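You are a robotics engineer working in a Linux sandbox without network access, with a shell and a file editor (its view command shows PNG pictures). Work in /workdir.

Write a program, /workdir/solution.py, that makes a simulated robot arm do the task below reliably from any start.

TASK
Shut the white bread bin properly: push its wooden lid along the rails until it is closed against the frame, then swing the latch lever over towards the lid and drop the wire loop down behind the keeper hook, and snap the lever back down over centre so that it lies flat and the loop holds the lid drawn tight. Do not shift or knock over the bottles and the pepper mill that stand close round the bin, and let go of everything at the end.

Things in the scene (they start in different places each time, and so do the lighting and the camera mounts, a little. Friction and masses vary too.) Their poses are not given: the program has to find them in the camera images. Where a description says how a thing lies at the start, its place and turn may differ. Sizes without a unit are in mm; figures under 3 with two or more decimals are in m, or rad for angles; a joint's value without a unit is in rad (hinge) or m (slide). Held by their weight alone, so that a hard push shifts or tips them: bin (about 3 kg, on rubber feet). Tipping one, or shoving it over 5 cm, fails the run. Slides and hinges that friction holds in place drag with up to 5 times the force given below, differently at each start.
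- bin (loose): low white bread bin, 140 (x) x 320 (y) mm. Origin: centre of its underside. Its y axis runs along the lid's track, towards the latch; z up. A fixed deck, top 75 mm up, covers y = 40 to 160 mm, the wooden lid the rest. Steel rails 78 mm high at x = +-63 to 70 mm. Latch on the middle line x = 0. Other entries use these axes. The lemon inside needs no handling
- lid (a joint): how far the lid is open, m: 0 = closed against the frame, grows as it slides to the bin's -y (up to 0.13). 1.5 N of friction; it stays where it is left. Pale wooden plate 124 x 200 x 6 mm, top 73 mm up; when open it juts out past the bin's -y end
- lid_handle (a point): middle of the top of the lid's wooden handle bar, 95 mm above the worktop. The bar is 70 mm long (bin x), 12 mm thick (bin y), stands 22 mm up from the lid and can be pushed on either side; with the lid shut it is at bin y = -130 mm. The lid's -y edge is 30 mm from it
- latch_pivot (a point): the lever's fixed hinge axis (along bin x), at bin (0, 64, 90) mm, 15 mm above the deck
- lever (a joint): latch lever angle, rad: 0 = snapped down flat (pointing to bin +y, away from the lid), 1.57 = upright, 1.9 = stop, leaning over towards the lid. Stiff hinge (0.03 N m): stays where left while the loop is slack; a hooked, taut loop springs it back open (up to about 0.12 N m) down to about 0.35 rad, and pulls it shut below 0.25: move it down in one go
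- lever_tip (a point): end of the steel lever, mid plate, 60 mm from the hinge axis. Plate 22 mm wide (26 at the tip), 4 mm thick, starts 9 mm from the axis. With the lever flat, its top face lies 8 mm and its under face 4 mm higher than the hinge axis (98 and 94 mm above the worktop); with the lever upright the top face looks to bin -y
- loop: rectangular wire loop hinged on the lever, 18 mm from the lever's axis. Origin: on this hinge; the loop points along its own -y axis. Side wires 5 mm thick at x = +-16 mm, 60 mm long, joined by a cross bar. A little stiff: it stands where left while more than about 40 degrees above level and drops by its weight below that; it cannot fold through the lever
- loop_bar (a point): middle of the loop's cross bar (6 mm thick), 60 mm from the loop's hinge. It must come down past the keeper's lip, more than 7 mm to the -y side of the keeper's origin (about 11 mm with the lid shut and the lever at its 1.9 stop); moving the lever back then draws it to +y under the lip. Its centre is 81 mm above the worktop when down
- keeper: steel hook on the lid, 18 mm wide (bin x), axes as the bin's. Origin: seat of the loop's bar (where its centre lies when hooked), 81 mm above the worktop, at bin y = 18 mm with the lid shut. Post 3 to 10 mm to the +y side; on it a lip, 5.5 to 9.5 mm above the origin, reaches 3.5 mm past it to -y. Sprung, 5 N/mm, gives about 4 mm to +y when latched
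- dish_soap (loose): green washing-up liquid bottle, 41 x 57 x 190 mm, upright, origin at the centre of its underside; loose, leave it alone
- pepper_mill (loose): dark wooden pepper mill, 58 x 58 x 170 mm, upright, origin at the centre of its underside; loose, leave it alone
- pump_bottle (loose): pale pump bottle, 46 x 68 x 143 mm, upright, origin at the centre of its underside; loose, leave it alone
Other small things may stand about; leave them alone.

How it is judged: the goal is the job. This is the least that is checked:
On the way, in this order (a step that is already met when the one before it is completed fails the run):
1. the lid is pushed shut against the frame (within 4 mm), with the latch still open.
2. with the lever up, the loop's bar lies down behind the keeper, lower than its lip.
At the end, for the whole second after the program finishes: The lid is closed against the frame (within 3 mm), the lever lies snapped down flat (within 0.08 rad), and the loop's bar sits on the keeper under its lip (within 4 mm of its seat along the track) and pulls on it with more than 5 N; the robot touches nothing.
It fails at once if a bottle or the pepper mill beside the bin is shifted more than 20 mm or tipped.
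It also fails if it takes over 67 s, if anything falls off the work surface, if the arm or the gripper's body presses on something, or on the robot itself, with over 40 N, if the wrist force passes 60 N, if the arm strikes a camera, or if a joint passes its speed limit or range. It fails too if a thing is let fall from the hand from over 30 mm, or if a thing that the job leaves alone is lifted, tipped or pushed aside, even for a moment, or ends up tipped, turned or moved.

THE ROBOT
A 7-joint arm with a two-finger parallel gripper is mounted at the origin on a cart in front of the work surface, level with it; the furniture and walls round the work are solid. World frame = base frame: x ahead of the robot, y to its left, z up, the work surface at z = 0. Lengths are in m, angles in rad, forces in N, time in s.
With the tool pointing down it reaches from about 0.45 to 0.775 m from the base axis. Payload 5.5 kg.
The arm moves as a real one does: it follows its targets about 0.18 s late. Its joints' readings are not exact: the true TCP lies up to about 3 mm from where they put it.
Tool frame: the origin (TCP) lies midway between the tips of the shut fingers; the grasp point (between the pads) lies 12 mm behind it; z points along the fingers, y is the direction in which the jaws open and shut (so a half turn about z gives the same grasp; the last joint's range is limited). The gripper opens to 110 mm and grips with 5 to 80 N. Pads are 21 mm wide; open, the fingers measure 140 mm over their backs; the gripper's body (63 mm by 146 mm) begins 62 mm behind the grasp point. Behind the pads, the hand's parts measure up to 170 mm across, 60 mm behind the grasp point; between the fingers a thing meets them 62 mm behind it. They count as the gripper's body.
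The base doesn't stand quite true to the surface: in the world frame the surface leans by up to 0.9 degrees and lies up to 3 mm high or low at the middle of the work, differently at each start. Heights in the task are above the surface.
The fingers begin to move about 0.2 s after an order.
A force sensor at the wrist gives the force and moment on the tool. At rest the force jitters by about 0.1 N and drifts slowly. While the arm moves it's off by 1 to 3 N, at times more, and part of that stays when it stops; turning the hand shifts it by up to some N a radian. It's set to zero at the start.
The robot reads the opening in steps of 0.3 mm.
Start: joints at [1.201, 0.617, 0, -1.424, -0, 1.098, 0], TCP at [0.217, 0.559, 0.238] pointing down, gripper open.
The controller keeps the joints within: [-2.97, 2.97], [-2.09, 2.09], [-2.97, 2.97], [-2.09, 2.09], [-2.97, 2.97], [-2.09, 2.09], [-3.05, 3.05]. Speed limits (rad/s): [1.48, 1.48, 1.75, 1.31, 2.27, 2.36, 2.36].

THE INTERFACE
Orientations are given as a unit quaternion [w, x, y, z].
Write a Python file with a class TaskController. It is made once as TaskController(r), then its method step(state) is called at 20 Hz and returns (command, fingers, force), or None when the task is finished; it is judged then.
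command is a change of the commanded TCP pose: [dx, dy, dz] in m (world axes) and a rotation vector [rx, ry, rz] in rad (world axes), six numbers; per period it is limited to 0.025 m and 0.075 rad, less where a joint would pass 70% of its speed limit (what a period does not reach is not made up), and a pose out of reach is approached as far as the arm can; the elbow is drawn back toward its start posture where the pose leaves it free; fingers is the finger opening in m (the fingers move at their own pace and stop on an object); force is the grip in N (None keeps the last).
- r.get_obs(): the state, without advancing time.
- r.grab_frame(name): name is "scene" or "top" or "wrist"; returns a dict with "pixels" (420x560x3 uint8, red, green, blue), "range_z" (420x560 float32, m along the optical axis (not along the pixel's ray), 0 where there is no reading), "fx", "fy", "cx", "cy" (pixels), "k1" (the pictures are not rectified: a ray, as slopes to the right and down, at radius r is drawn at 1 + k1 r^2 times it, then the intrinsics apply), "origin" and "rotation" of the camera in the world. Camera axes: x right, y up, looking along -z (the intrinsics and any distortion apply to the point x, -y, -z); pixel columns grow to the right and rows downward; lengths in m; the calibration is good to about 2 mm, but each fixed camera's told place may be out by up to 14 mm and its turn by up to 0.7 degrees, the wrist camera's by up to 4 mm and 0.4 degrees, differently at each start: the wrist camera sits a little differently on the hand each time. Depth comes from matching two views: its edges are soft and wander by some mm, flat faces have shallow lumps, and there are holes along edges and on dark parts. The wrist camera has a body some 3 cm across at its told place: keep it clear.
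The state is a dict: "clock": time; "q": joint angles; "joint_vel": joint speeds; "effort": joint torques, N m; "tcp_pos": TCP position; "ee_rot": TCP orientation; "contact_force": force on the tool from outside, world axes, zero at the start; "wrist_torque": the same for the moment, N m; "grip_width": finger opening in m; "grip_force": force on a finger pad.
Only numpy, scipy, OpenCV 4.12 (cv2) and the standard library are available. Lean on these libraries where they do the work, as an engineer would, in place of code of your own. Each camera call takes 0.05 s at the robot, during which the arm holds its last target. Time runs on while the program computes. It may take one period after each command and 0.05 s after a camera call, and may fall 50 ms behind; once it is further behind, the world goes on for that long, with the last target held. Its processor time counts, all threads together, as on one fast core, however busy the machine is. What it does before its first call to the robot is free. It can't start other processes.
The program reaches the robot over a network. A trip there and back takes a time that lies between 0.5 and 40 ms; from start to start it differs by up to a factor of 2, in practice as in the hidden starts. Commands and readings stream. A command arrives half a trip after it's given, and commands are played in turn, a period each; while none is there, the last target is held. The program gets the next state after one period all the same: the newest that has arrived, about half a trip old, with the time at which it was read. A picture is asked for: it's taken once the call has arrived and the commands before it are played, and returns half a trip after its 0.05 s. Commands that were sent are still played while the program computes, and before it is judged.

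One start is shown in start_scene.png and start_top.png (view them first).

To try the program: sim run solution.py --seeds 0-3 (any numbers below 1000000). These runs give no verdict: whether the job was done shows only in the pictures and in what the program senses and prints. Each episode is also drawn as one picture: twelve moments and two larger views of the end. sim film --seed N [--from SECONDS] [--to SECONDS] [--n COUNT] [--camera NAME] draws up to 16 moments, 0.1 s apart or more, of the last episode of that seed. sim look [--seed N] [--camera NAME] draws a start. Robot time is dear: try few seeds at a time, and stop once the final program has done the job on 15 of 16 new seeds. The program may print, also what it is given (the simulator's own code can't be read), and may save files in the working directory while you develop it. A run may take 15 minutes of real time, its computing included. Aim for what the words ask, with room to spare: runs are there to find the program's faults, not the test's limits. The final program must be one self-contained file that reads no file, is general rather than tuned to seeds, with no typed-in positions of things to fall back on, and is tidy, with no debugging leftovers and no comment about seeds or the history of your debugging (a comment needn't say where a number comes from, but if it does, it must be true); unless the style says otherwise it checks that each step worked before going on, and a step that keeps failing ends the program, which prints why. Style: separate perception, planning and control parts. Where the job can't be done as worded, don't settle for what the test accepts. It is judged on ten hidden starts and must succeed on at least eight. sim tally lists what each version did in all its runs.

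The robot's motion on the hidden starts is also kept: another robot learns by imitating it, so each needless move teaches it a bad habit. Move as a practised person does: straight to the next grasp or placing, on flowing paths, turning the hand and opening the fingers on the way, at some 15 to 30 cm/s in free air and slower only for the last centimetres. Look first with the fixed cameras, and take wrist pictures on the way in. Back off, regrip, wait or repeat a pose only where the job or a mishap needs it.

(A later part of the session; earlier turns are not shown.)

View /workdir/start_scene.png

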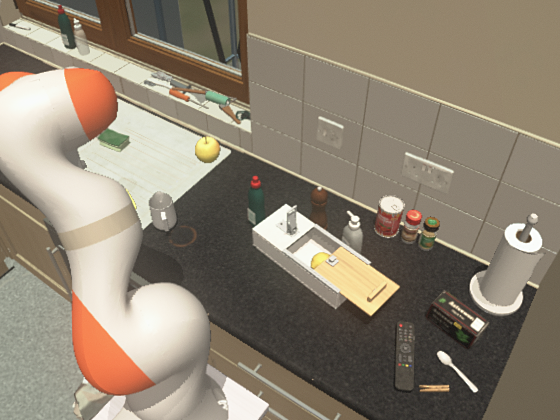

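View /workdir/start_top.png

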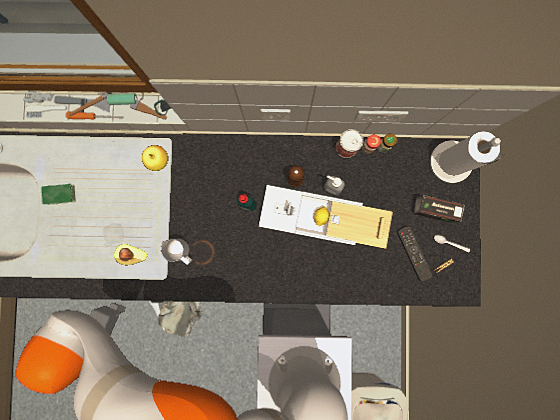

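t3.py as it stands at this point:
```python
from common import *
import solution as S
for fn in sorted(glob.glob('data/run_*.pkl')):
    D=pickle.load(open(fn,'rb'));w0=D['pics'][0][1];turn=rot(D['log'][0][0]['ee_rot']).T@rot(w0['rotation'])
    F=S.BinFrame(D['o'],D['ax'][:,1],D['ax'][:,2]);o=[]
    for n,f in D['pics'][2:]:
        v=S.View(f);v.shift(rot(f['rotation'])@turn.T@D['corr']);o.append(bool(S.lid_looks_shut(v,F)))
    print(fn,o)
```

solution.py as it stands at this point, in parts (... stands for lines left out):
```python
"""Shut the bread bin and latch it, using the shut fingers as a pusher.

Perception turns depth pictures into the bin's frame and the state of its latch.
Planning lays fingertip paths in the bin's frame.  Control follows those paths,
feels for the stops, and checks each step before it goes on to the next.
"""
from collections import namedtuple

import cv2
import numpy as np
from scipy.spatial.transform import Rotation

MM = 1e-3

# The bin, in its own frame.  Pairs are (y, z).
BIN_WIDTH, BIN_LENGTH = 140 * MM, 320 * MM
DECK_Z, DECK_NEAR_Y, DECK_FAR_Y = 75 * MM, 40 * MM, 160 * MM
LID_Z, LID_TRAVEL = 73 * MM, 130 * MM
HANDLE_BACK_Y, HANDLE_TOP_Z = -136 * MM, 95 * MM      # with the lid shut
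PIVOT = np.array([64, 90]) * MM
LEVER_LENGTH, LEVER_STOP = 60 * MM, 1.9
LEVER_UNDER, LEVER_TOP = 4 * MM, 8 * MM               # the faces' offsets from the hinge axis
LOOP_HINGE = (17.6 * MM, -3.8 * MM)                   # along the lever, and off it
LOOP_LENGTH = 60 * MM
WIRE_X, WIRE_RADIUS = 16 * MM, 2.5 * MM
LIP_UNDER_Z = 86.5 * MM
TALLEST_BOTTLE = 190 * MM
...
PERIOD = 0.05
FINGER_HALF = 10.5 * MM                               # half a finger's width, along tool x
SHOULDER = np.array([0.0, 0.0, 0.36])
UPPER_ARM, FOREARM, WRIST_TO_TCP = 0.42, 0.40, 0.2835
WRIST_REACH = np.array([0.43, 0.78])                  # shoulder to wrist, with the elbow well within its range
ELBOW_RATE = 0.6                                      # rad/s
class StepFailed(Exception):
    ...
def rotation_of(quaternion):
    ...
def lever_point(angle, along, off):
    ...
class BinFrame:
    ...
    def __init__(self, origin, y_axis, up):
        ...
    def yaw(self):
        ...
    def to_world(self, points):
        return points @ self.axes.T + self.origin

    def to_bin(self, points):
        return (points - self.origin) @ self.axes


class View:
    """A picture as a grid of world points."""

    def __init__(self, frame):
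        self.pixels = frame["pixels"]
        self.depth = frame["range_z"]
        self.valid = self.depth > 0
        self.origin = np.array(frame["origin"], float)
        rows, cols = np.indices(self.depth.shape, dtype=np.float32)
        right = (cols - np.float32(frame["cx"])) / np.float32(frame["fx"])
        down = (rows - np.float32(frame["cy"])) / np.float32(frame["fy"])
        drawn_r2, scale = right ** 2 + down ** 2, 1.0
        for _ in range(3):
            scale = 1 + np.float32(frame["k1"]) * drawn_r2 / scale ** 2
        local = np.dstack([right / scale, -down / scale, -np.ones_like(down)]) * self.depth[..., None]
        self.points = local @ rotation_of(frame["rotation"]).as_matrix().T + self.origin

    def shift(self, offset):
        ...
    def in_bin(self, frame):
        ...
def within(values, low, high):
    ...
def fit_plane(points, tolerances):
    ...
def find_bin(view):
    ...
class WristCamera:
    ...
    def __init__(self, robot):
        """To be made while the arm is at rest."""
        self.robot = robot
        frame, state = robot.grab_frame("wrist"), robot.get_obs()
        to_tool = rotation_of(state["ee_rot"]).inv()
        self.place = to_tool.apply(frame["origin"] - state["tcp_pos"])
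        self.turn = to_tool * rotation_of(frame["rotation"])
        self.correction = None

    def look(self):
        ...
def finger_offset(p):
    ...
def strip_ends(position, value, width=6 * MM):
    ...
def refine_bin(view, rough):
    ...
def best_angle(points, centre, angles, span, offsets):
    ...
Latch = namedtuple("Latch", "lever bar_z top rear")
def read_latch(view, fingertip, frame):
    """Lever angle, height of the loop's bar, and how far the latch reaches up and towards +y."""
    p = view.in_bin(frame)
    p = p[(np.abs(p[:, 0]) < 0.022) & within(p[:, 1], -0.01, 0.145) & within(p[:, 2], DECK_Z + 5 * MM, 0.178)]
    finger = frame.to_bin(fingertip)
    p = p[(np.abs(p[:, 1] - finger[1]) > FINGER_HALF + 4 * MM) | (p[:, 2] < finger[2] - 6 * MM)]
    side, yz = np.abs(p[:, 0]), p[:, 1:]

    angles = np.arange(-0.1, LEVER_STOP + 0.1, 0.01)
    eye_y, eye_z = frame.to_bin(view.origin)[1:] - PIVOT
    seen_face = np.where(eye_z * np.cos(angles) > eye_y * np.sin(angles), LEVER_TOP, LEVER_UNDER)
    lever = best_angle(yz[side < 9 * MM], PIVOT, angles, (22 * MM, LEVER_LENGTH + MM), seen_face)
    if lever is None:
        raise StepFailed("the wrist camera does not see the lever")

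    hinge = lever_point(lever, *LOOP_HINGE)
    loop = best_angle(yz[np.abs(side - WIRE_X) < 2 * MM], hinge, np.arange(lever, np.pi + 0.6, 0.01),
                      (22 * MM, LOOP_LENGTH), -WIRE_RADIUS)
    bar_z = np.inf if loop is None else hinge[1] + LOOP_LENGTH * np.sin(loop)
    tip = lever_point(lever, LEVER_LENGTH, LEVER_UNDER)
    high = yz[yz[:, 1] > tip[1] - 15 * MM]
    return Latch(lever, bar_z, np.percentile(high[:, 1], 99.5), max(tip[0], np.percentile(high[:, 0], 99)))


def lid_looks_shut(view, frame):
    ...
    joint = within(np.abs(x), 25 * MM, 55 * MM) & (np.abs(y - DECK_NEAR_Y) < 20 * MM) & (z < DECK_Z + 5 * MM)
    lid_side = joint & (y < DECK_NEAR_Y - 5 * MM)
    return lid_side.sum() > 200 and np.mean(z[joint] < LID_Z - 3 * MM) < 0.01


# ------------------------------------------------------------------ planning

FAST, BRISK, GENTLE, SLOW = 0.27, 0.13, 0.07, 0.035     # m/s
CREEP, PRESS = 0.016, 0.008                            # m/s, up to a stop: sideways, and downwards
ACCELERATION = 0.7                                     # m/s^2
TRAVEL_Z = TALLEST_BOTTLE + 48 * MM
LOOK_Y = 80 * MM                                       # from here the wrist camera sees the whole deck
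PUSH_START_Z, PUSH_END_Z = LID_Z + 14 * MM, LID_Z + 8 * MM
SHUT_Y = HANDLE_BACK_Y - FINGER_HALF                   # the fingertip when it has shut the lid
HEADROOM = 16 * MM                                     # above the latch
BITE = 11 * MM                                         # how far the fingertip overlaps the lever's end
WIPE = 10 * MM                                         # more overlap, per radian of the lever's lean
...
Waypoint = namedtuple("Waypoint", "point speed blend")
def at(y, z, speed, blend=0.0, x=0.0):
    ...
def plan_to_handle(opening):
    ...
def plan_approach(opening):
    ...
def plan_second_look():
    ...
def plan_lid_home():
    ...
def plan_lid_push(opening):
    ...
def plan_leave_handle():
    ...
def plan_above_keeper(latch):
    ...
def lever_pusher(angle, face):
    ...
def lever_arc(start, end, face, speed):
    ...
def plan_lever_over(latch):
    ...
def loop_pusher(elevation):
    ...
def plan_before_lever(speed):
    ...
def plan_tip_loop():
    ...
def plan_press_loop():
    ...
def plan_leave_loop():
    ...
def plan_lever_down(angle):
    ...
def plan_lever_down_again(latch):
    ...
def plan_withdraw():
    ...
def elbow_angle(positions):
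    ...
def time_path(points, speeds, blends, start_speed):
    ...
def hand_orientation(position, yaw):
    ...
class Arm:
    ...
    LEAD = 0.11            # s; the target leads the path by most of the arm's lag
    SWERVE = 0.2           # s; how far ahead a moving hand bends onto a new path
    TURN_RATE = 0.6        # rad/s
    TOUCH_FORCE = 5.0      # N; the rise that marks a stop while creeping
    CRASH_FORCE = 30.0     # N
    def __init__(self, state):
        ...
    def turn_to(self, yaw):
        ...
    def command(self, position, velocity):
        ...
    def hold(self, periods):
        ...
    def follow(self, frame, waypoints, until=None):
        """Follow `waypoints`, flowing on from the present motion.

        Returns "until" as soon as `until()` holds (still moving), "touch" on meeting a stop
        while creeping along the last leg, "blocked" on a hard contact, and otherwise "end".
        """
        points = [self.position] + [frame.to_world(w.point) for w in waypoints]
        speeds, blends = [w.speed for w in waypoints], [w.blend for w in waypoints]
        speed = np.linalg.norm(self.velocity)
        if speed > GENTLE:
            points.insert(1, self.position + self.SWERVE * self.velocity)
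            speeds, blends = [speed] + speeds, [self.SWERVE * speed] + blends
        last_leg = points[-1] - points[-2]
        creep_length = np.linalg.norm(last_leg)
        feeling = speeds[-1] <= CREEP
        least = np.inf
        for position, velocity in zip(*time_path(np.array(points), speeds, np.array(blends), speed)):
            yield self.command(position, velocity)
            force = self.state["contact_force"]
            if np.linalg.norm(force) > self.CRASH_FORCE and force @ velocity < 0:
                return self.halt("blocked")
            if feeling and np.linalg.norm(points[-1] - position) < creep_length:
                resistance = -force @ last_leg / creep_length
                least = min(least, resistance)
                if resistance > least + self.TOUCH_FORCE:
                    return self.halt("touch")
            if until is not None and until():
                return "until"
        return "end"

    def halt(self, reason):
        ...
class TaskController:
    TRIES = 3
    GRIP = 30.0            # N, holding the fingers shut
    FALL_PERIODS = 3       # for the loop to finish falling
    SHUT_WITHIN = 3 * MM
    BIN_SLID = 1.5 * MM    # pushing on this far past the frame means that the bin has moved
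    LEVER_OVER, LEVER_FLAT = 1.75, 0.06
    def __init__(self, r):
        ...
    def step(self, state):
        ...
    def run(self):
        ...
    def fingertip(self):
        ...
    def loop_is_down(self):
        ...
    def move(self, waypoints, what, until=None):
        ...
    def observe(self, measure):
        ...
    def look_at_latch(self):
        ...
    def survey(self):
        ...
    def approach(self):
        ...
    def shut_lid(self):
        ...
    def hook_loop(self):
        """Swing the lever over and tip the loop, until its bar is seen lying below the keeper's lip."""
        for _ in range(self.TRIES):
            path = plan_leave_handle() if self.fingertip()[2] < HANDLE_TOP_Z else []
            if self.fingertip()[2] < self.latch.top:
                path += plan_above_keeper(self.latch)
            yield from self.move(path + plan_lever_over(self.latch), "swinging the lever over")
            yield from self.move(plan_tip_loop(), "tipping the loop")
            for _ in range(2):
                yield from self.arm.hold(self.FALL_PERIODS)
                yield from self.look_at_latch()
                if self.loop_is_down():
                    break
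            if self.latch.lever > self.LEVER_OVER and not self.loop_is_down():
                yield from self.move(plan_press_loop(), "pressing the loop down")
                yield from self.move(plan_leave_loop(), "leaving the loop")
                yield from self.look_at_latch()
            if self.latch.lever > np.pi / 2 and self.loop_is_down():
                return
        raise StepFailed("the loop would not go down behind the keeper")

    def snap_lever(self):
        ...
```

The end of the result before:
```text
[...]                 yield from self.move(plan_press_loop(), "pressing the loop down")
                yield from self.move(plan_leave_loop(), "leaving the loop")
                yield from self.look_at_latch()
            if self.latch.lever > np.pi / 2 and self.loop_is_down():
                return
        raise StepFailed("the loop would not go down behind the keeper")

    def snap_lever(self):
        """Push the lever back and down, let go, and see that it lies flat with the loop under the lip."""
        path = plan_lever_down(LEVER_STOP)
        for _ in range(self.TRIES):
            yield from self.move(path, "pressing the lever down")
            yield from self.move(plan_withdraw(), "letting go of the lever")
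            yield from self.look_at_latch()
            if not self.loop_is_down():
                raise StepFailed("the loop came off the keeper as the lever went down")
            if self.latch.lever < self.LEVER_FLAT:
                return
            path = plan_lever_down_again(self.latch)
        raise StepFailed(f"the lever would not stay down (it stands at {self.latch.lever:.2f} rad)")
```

```bash
cd /workdir; python3 - <<'E'
s=open('solution.py').read()
def rep(a,b):
    global s
    assert s.count(a)==1,(a,s.count(a)); s=s.replace(a,b)
rep("from collections import namedtuple\n","from collections import namedtuple\nfrom functools import lru_cache\n")
a=s.index("        rows, cols = np.indices");b=s.index("        self.points = local @")
s=s[:a]+'''        rays = pixel_rays(self.depth.shape, *(float(frame[key]) for key in ("fx", "fy", "cx", "cy", "k1")))
        local = rays * self.depth[..., None]
'''+s[b:]
rep('''class View:
''','''@lru_cache
def pixel_rays(shape, fx, fy, cx, cy, k1):
    """Each pixel's ray in camera axes, at unit depth."""
    pixels = np.dstack(np.indices(shape, dtype=np.float32)[::-1]).reshape(-1, 1, 2)
    matrix = np.array([[fx, 0, cx], [0, fy, cy], [0, 0, 1]])
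    slopes = cv2.undistortPoints(pixels, matrix, np.array([k1, 0, 0, 0])).reshape(*shape, 2)
    return np.dstack([slopes[..., 0], -slopes[..., 1], np.full(shape, -1, np.float32)])


class View:
''')
rep('''to_tool.apply(frame["origin"] - state''','''to_tool.apply(View(frame).origin - state''')
rep("    high = yz[yz[:, 1] > tip[1] - 15 * MM]\n","    high = np.vstack([tip, yz[yz[:, 1] > tip[1] - 15 * MM]])\n")
rep("0.035     # m/s","0.035    # m/s")
rep("np.pi / 2 and self.loop_is_down()","np.pi / 2 and self.loop_is_down()")
open('solution.py','w').write(s)
E
OMP_NUM_THREADS=1 python3 t.py | head -3; python3 t3.py | head -2;  sim run solution.py --seeds 100-107
```

```text
0 [0.569 0.096 0.   ] -25.7 0.058 0.045
1 [0.453 0.069 0.   ] 23.1 0.084 0.019
2 [0.502 0.104 0.   ] -21.2 0.085 0.018
data/run_4909_831.pkl [False, True, True, True, True, True, True, True, True]
data/run_4957_884.pkl [False, True, True]
seed 100: ran (14.89 s)
  peaks (forces smoothed over 0.04 s; joint_speed as a share of its limit): {'wrist_N': 28.15, 'joint_speed': 0.44}
  printed:
    The bin is shut and latched.
seed 101: ran (14.94 s)
  peaks (forces smoothed over 0.04 s; joint_speed as a share of its limit): {'wrist_N': 17.69, 'joint_speed': 0.43}
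  printed:
    The bin is shut and latched.
seed 102: ran (14.65 s)
  peaks (forces smoothed over 0.04 s; joint_speed as a share of its limit): {'wrist_N': 23.77, 'joint_speed': 0.45}
  printed:
    The bin is shut and latched.
seed 103: ran (14.95 s)
  peaks (forces smoothed over 0.04 s; joint_speed as a share of its limit): {'wrist_N': 18.46, 'joint_speed': 0.48}
  printed:
    The bin is shut and latched.
seed 104: ran (13.75 s)
  peaks (forces smoothed over 0.04 s; joint_speed as a share of its limit): {'wrist_N': 28.11, 'joint_speed': 0.46}
  printed:
    The bin is shut and latched.
seed 105: ran (14.04 s)
  peaks (forces smoothed over 0.04 s; joint_speed as a share of its limit): {'wrist_N': 19.35, 'joint_speed': 0.39}
  printed:
    The bin is shut and latched.
seed 106: ran (14.49 s)
  peaks (forces smoothed over 0.04 s; joint_speed as a share of its limit): {'wrist_N': 18.97, 'joint_speed': 0.37}
  printed:
    The bin is shut and latched.
seed 107: ran (14.74 s)
  peaks (forces smoothed over 0.04 s; joint_speed as a share of its limit): {'wrist_N': 16.37, 'joint_speed': 0.46}
  printed:
    The bin is shut and latched.
seed 100 drawn, picture: /workdir/pics/film_34_100.png
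seed 101 drawn, picture: /workdir/pics/film_34_101.png
seed 102 drawn, picture: /workdir/pics/film_34_102.png
seed 103 drawn, picture: /workdir/pics/film_34_103.png
seed 104 drawn, picture: /workdir/pics/film_34_104.png
seed 105 drawn, picture: /workdir/pics/film_34_105.png
seed 106 drawn, picture: /workdir/pics/film_34_106.png
seed 107 drawn, picture: /workdir/pics/film_34_107.png
8 run
```

```bash
cd /workdir; sim run solution.py --seeds 108-115 | grep -v drawn; sim tally | tail -3; python3 - <<'E'
import cv2,glob,numpy as np
W=[];T=[]
for s in range(100,116):
    im=cv2.imread(glob.glob('pics/film_*_%d.png'%s)[0])
    W.append(cv2.resize(im[725:1025,180:480],None,fx=1.5,fy=1.5,interpolation=cv2.INTER_CUBIC))
    T.append(np.hstack([cv2.resize(im[60:190,80:260],None,fx=1.3,fy=1.3),cv2.resize(im[510:640,980:1160],None,fx=1.3,fy=1.3)]))
g=lambda L:np.vstack([np.hstack(L[i:i+4]) for i in range(0,16,4)])
cv2.imwrite('v.png',g(W));cv2.imwrite('v2.png',g(T))
E
```

View /workdir/v.png

View /workdir/v2.png

```text
seed 108: ran (13.52 s)
  peaks (forces smoothed over 0.04 s; joint_speed as a share of its limit): {'wrist_N': 23.29, 'joint_speed': 0.33}
  printed:
    The bin is shut and latched.
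seed 109: ran (13.15 s)
  peaks (forces smoothed over 0.04 s; joint_speed as a share of its limit): {'wrist_N': 19.48, 'joint_speed': 0.41}
  printed:
    The bin is shut and latched.
seed 110: ran (14.42 s)
  peaks (forces smoothed over 0.04 s; joint_speed as a share of its limit): {'wrist_N': 22.38, 'joint_speed': 0.39}
  printed:
    The bin is shut and latched.
seed 111: ran (14.04 s)
  peaks (forces smoothed over 0.04 s; joint_speed as a share of its limit): {'wrist_N': 18.59, 'joint_speed': 0.46}
  printed:
    The bin is shut and latched.
seed 112: ran (13.47 s)
  peaks (forces smoothed over 0.04 s; joint_speed as a share of its limit): {'wrist_N': 28.54, 'joint_speed': 0.46}
  printed:
    The bin is shut and latched.
seed 113: ran (13.29 s)
  peaks (forces smoothed over 0.04 s; joint_speed as a share of its limit): {'wrist_N': 16.8, 'joint_speed': 0.43}
  printed:
    The bin is shut and latched.
seed 114: ran (15.04 s)
  peaks (forces smoothed over 0.04 s; joint_speed as a share of its limit): {'wrist_N': 20.31, 'joint_speed': 0.46}
  printed:
    The bin is shut and latched.
seed 115: ran (13.29 s)
  peaks (forces smoothed over 0.04 s; joint_speed as a share of its limit): {'wrist_N': 20.97, 'joint_speed': 0.47}
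  printed:
    The bin is shut and latched.
8 run
version 7, dev3.py: 1 runs, on seeds 8; peak wrist force 23 N, highest fall 0 mm, largest shift of a thing to be left alone 3 mm
version 8, dev4.py: 1 runs, on seeds 8; peak wrist force 30 N, highest fall 0 mm, largest shift of a thing to be left alone 4 mm
version 9, solution.py as it stands: 16 runs, on seeds 100-115; peak wrist force 28 N, highest fall 0 mm, largest shift of a thing to be left alone 3 mm
```

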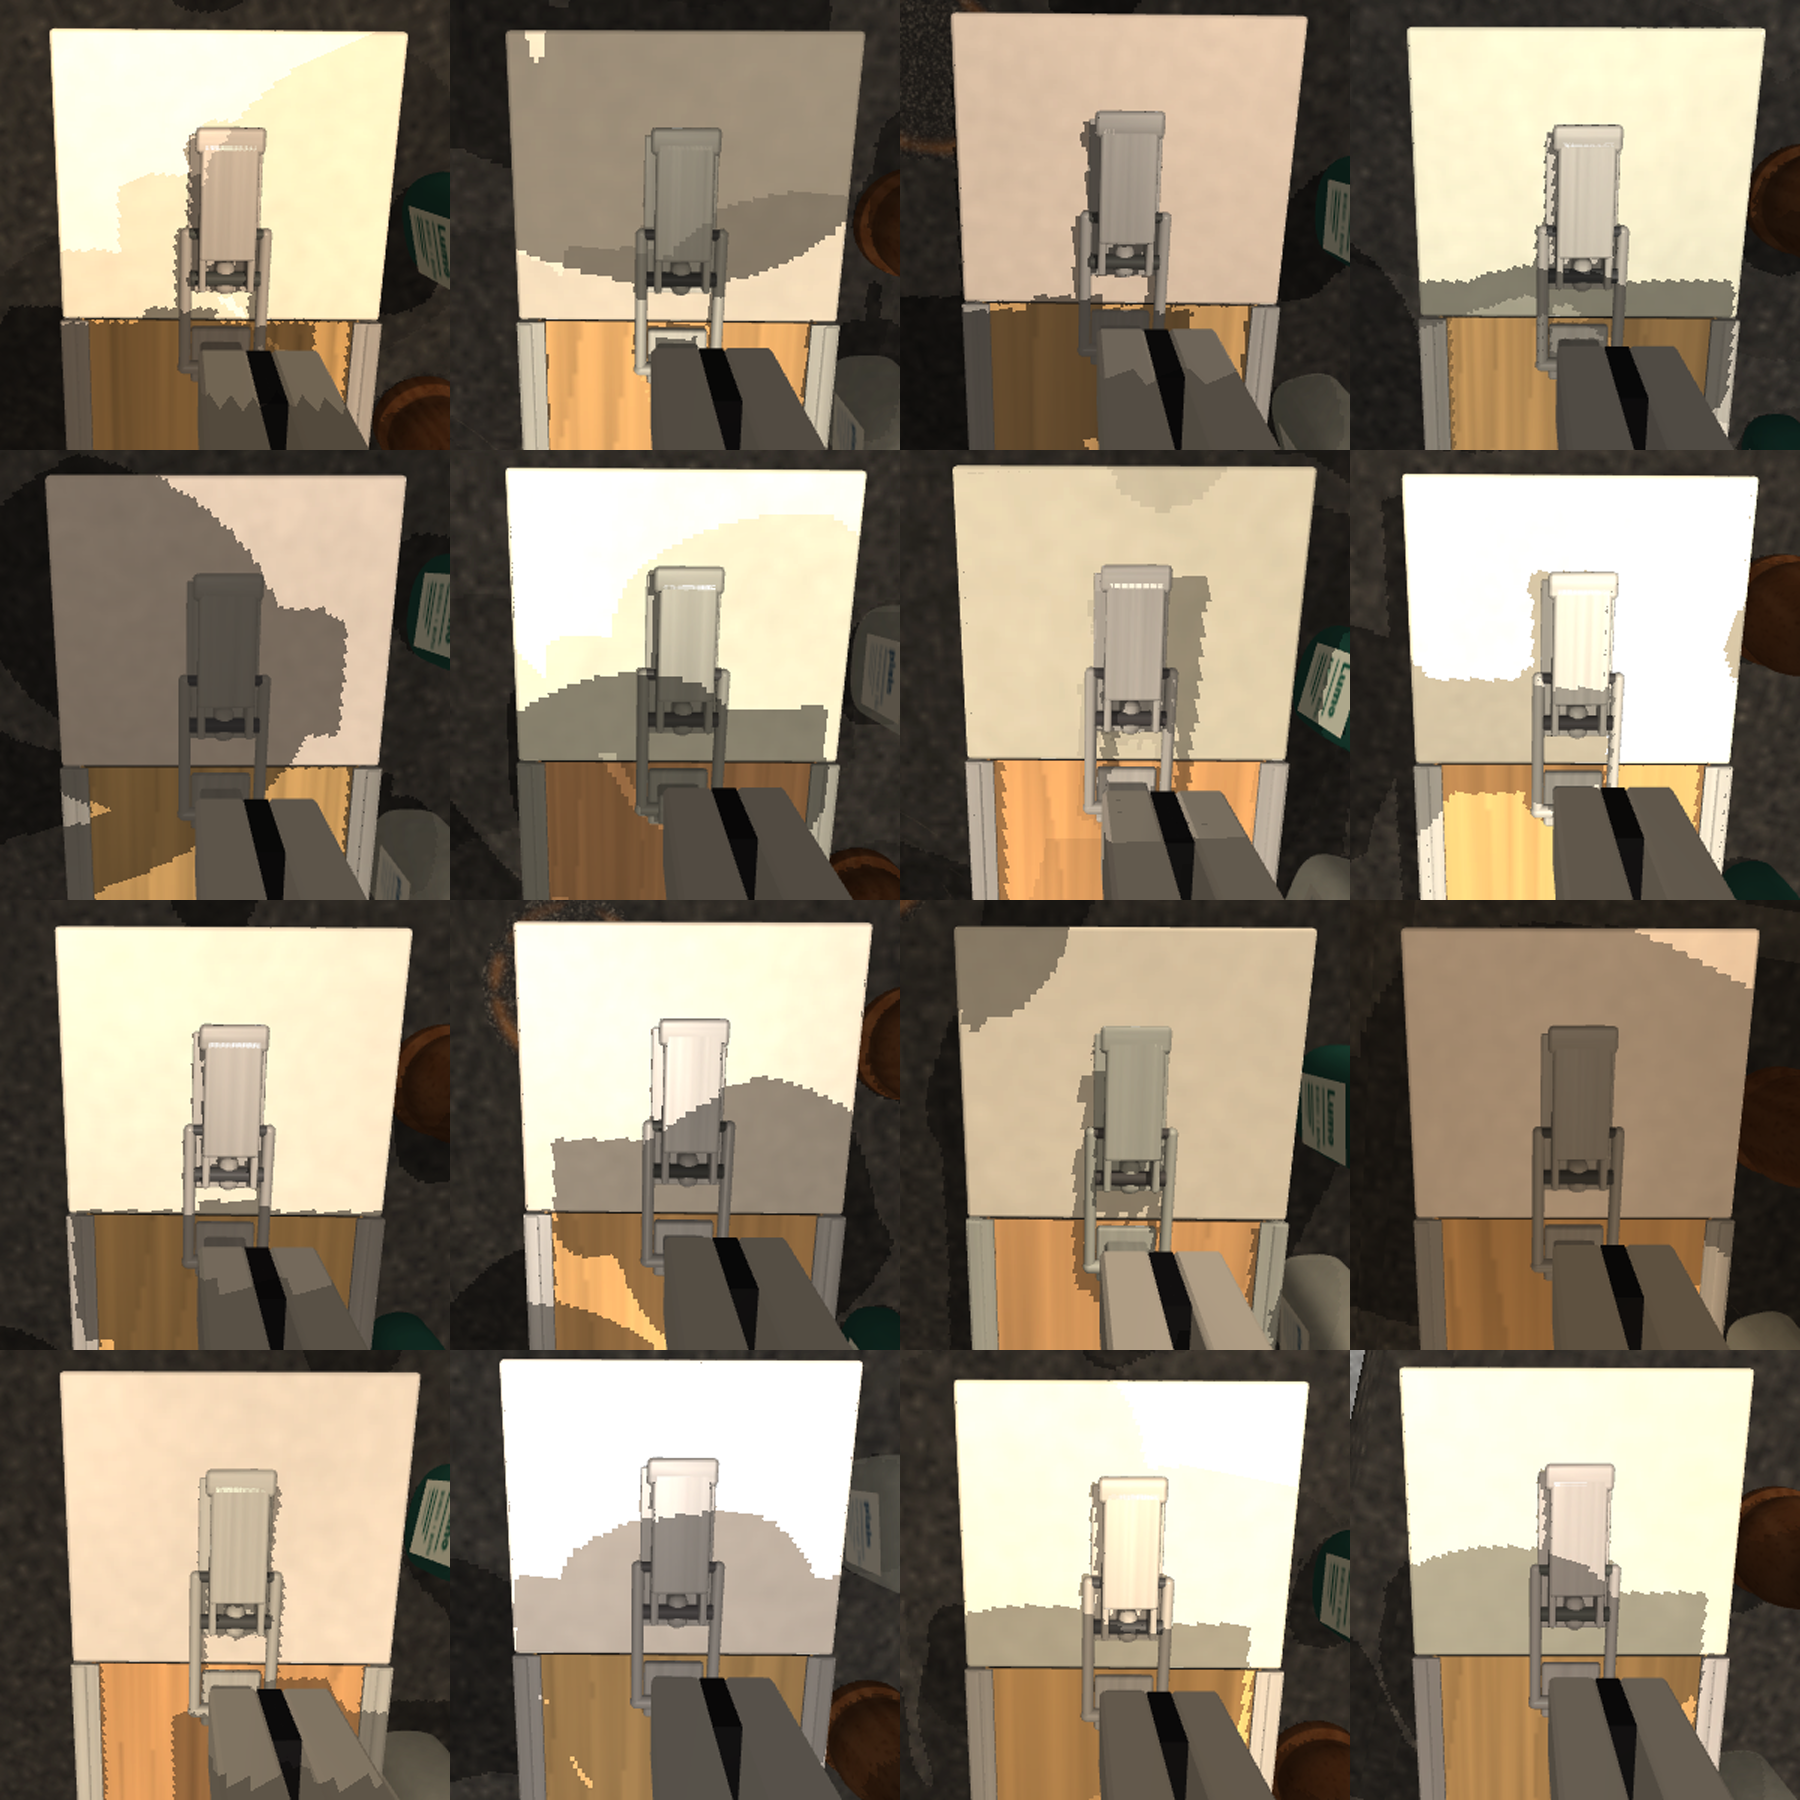

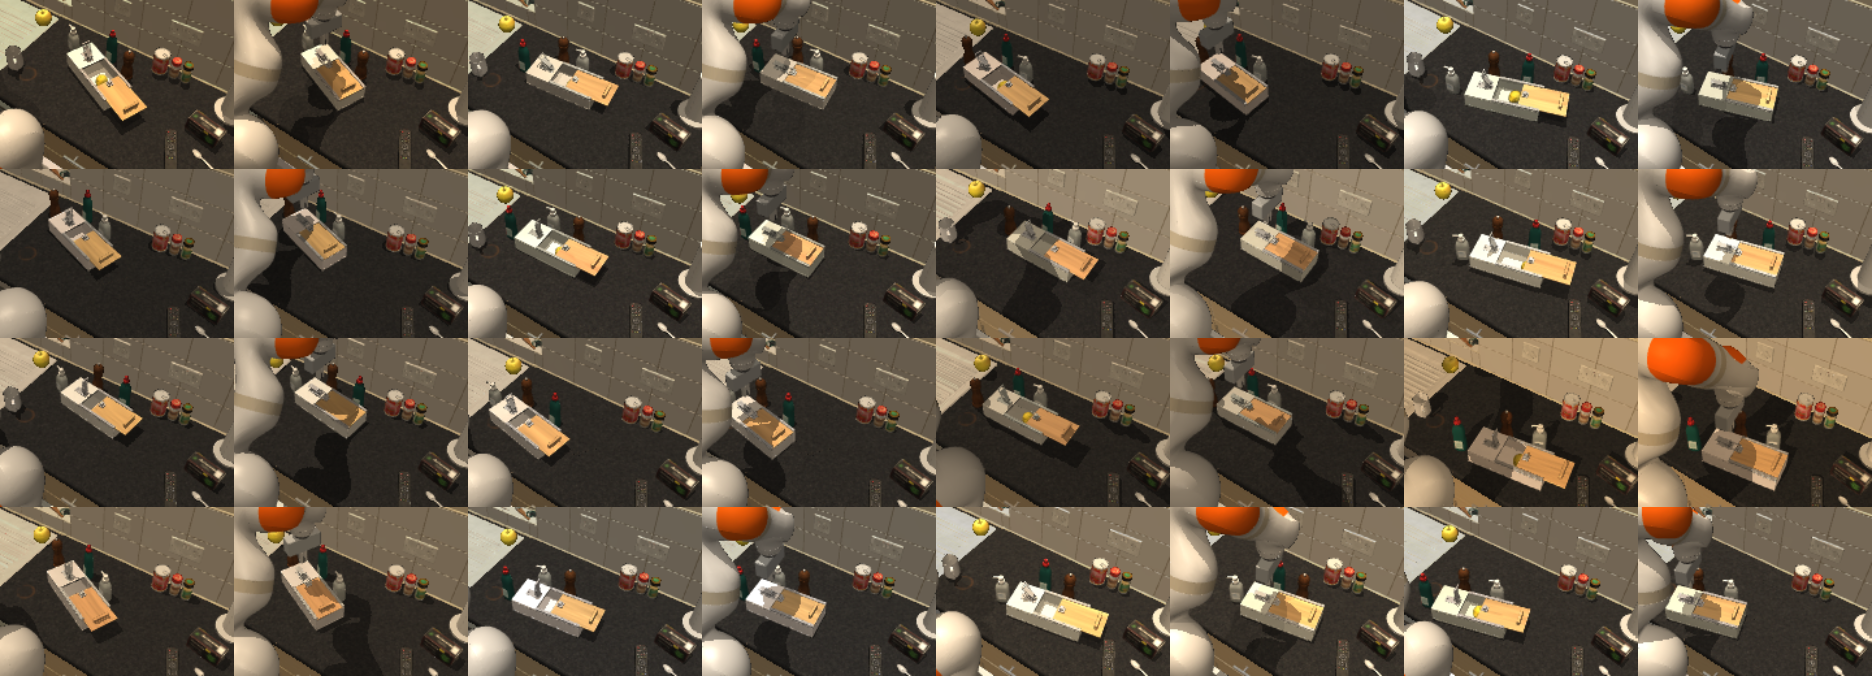

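```bash
cd /workdir; python3 - <<'E'
s=open('solution.py').read()
blk='''            if np.linalg.norm(force) > self.CRASH_FORCE and force @ velocity < 0:
                return self.halt("blocked")
'''
assert s.count(blk)==1
s=s.replace(blk,'').replace("            if until is not None",blk+"            if until is not None")
s=s.replace("CREEP, PRESS = 0.016","CREEP, PRESS = 0.013")
open('solution.py','w').write(s)
E
sim run solution.py --seeds 200-207 | grep -v drawn | paste - - - - | sed 's/peaks.*limit)://'; sim run solution.py --seeds 208-215 | grep -v drawn | paste - - - - | sed 's/peaks.*limit)://'; sim tally | tail -2; python3 - <<'E'
import cv2,glob,numpy as np
W=[]
for s in range(200,216):
    im=cv2.imread(glob.glob('pics/film_*_%d.png'%s)[0])
    W.append(im[700:1040,150:600])
cv2.imwrite('v.png',np.vstack([np.hstack(W[i:i+4]) for i in range(0,16,4)]))
E
```

View /workdir/v.png

```text
seed 200: ran (14.05 s)	   {'wrist_N': 18.72, 'joint_speed': 0.35}	  printed:	    The bin is shut and latched.
seed 201: ran (14.72 s)	   {'wrist_N': 14.6, 'joint_speed': 0.43}	  printed:	    The bin is shut and latched.
seed 202: ran (14.12 s)	   {'wrist_N': 16.52, 'joint_speed': 0.44}	  printed:	    The bin is shut and latched.
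seed 203: ran (13.24 s)	   {'wrist_N': 26.62, 'joint_speed': 0.41}	  printed:	    The bin is shut and latched.
seed 204: ran (13.9 s)	   {'wrist_N': 26.0, 'joint_speed': 0.39}	  printed:	    The bin is shut and latched.
seed 205: ran (14.12 s)	   {'wrist_N': 22.12, 'joint_speed': 0.43}	  printed:	    The bin is shut and latched.
seed 206: ran (14.25 s)	   {'wrist_N': 23.22, 'joint_speed': 0.35}	  printed:	    The bin is shut and latched.
seed 207: ran (14.65 s)	   {'wrist_N': 17.1, 'joint_speed': 0.42}	  printed:	    The bin is shut and latched.
8 run			
seed 208: ran (14.92 s)	   {'wrist_N': 13.14, 'joint_speed': 0.41}	  printed:	    The bin is shut and latched.
seed 209: ran (15.1 s)	   {'wrist_N': 29.22, 'joint_speed': 0.46}	  printed:	    The bin is shut and latched.
seed 210: ran (14.79 s)	   {'wrist_N': 16.48, 'joint_speed': 0.43}	  printed:	    The bin is shut and latched.
seed 211: ran (14.35 s)	   {'wrist_N': 28.39, 'joint_speed': 0.43}	  printed:	    The bin is shut and latched.
seed 212: ran (14.62 s)	   {'wrist_N': 16.42, 'joint_speed': 0.46}	  printed:	    The bin is shut and latched.
seed 213: ran (15.3 s)	   {'wrist_N': 19.65, 'joint_speed': 0.35}	  printed:	    The bin is shut and latched.
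seed 214: ran (14.29 s)	   {'wrist_N': 15.26, 'joint_speed': 0.46}	  printed:	    The bin is shut and latched.
seed 215: ran (14.17 s)	   {'wrist_N': 17.05, 'joint_speed': 0.47}	  printed:	    The bin is shut and latched.
8 run			
version 9, solution.py: 16 runs, on seeds 100-115; peak wrist force 28 N, highest fall 0 mm, largest shift of a thing to be left alone 3 mm
version 10, solution.py as it stands: 16 runs, on seeds 200-215; peak wrist force 29 N, highest fall 0 mm, largest shift of a thing to be left alone 3 mm
```

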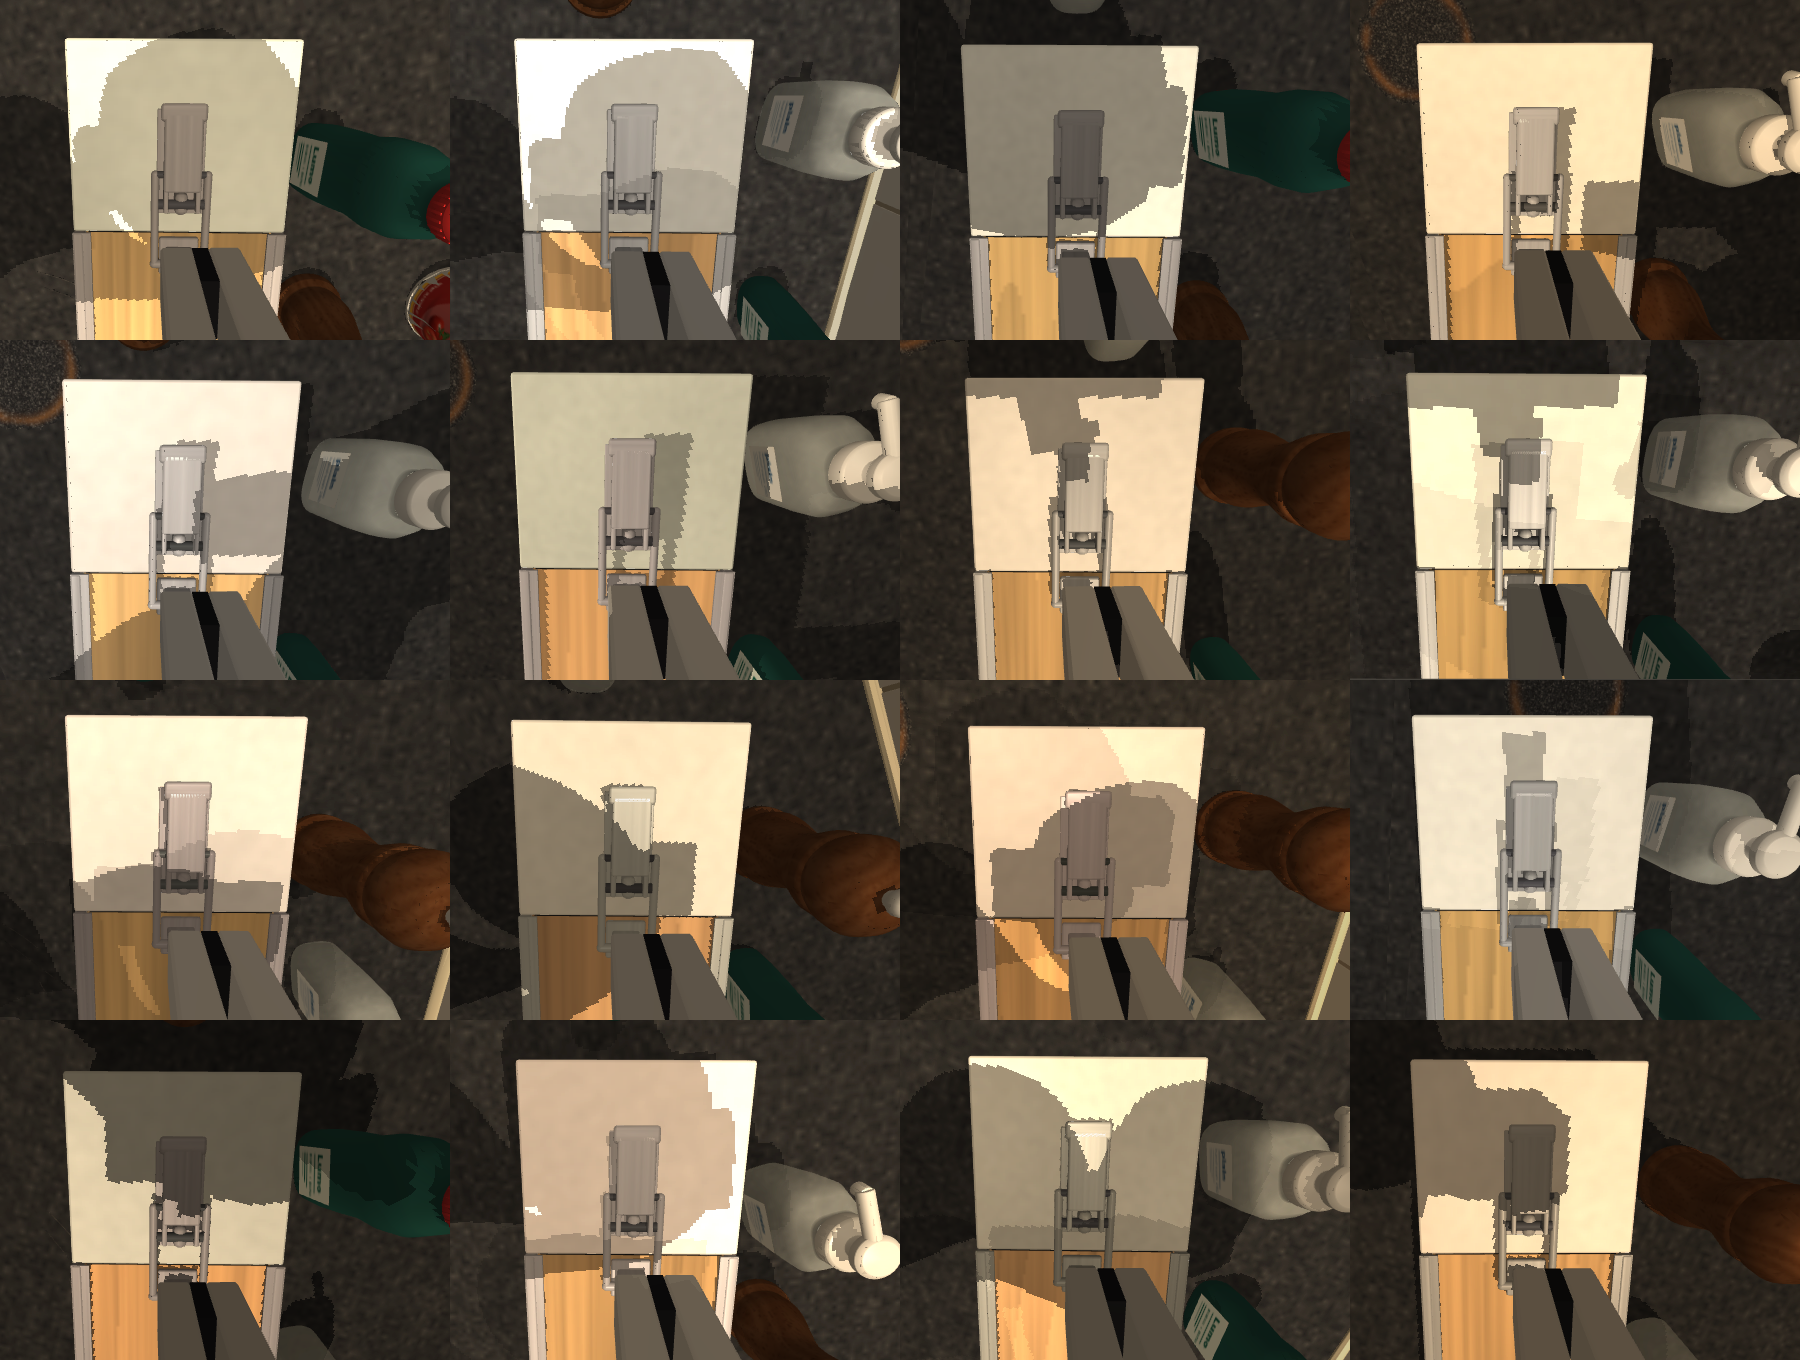

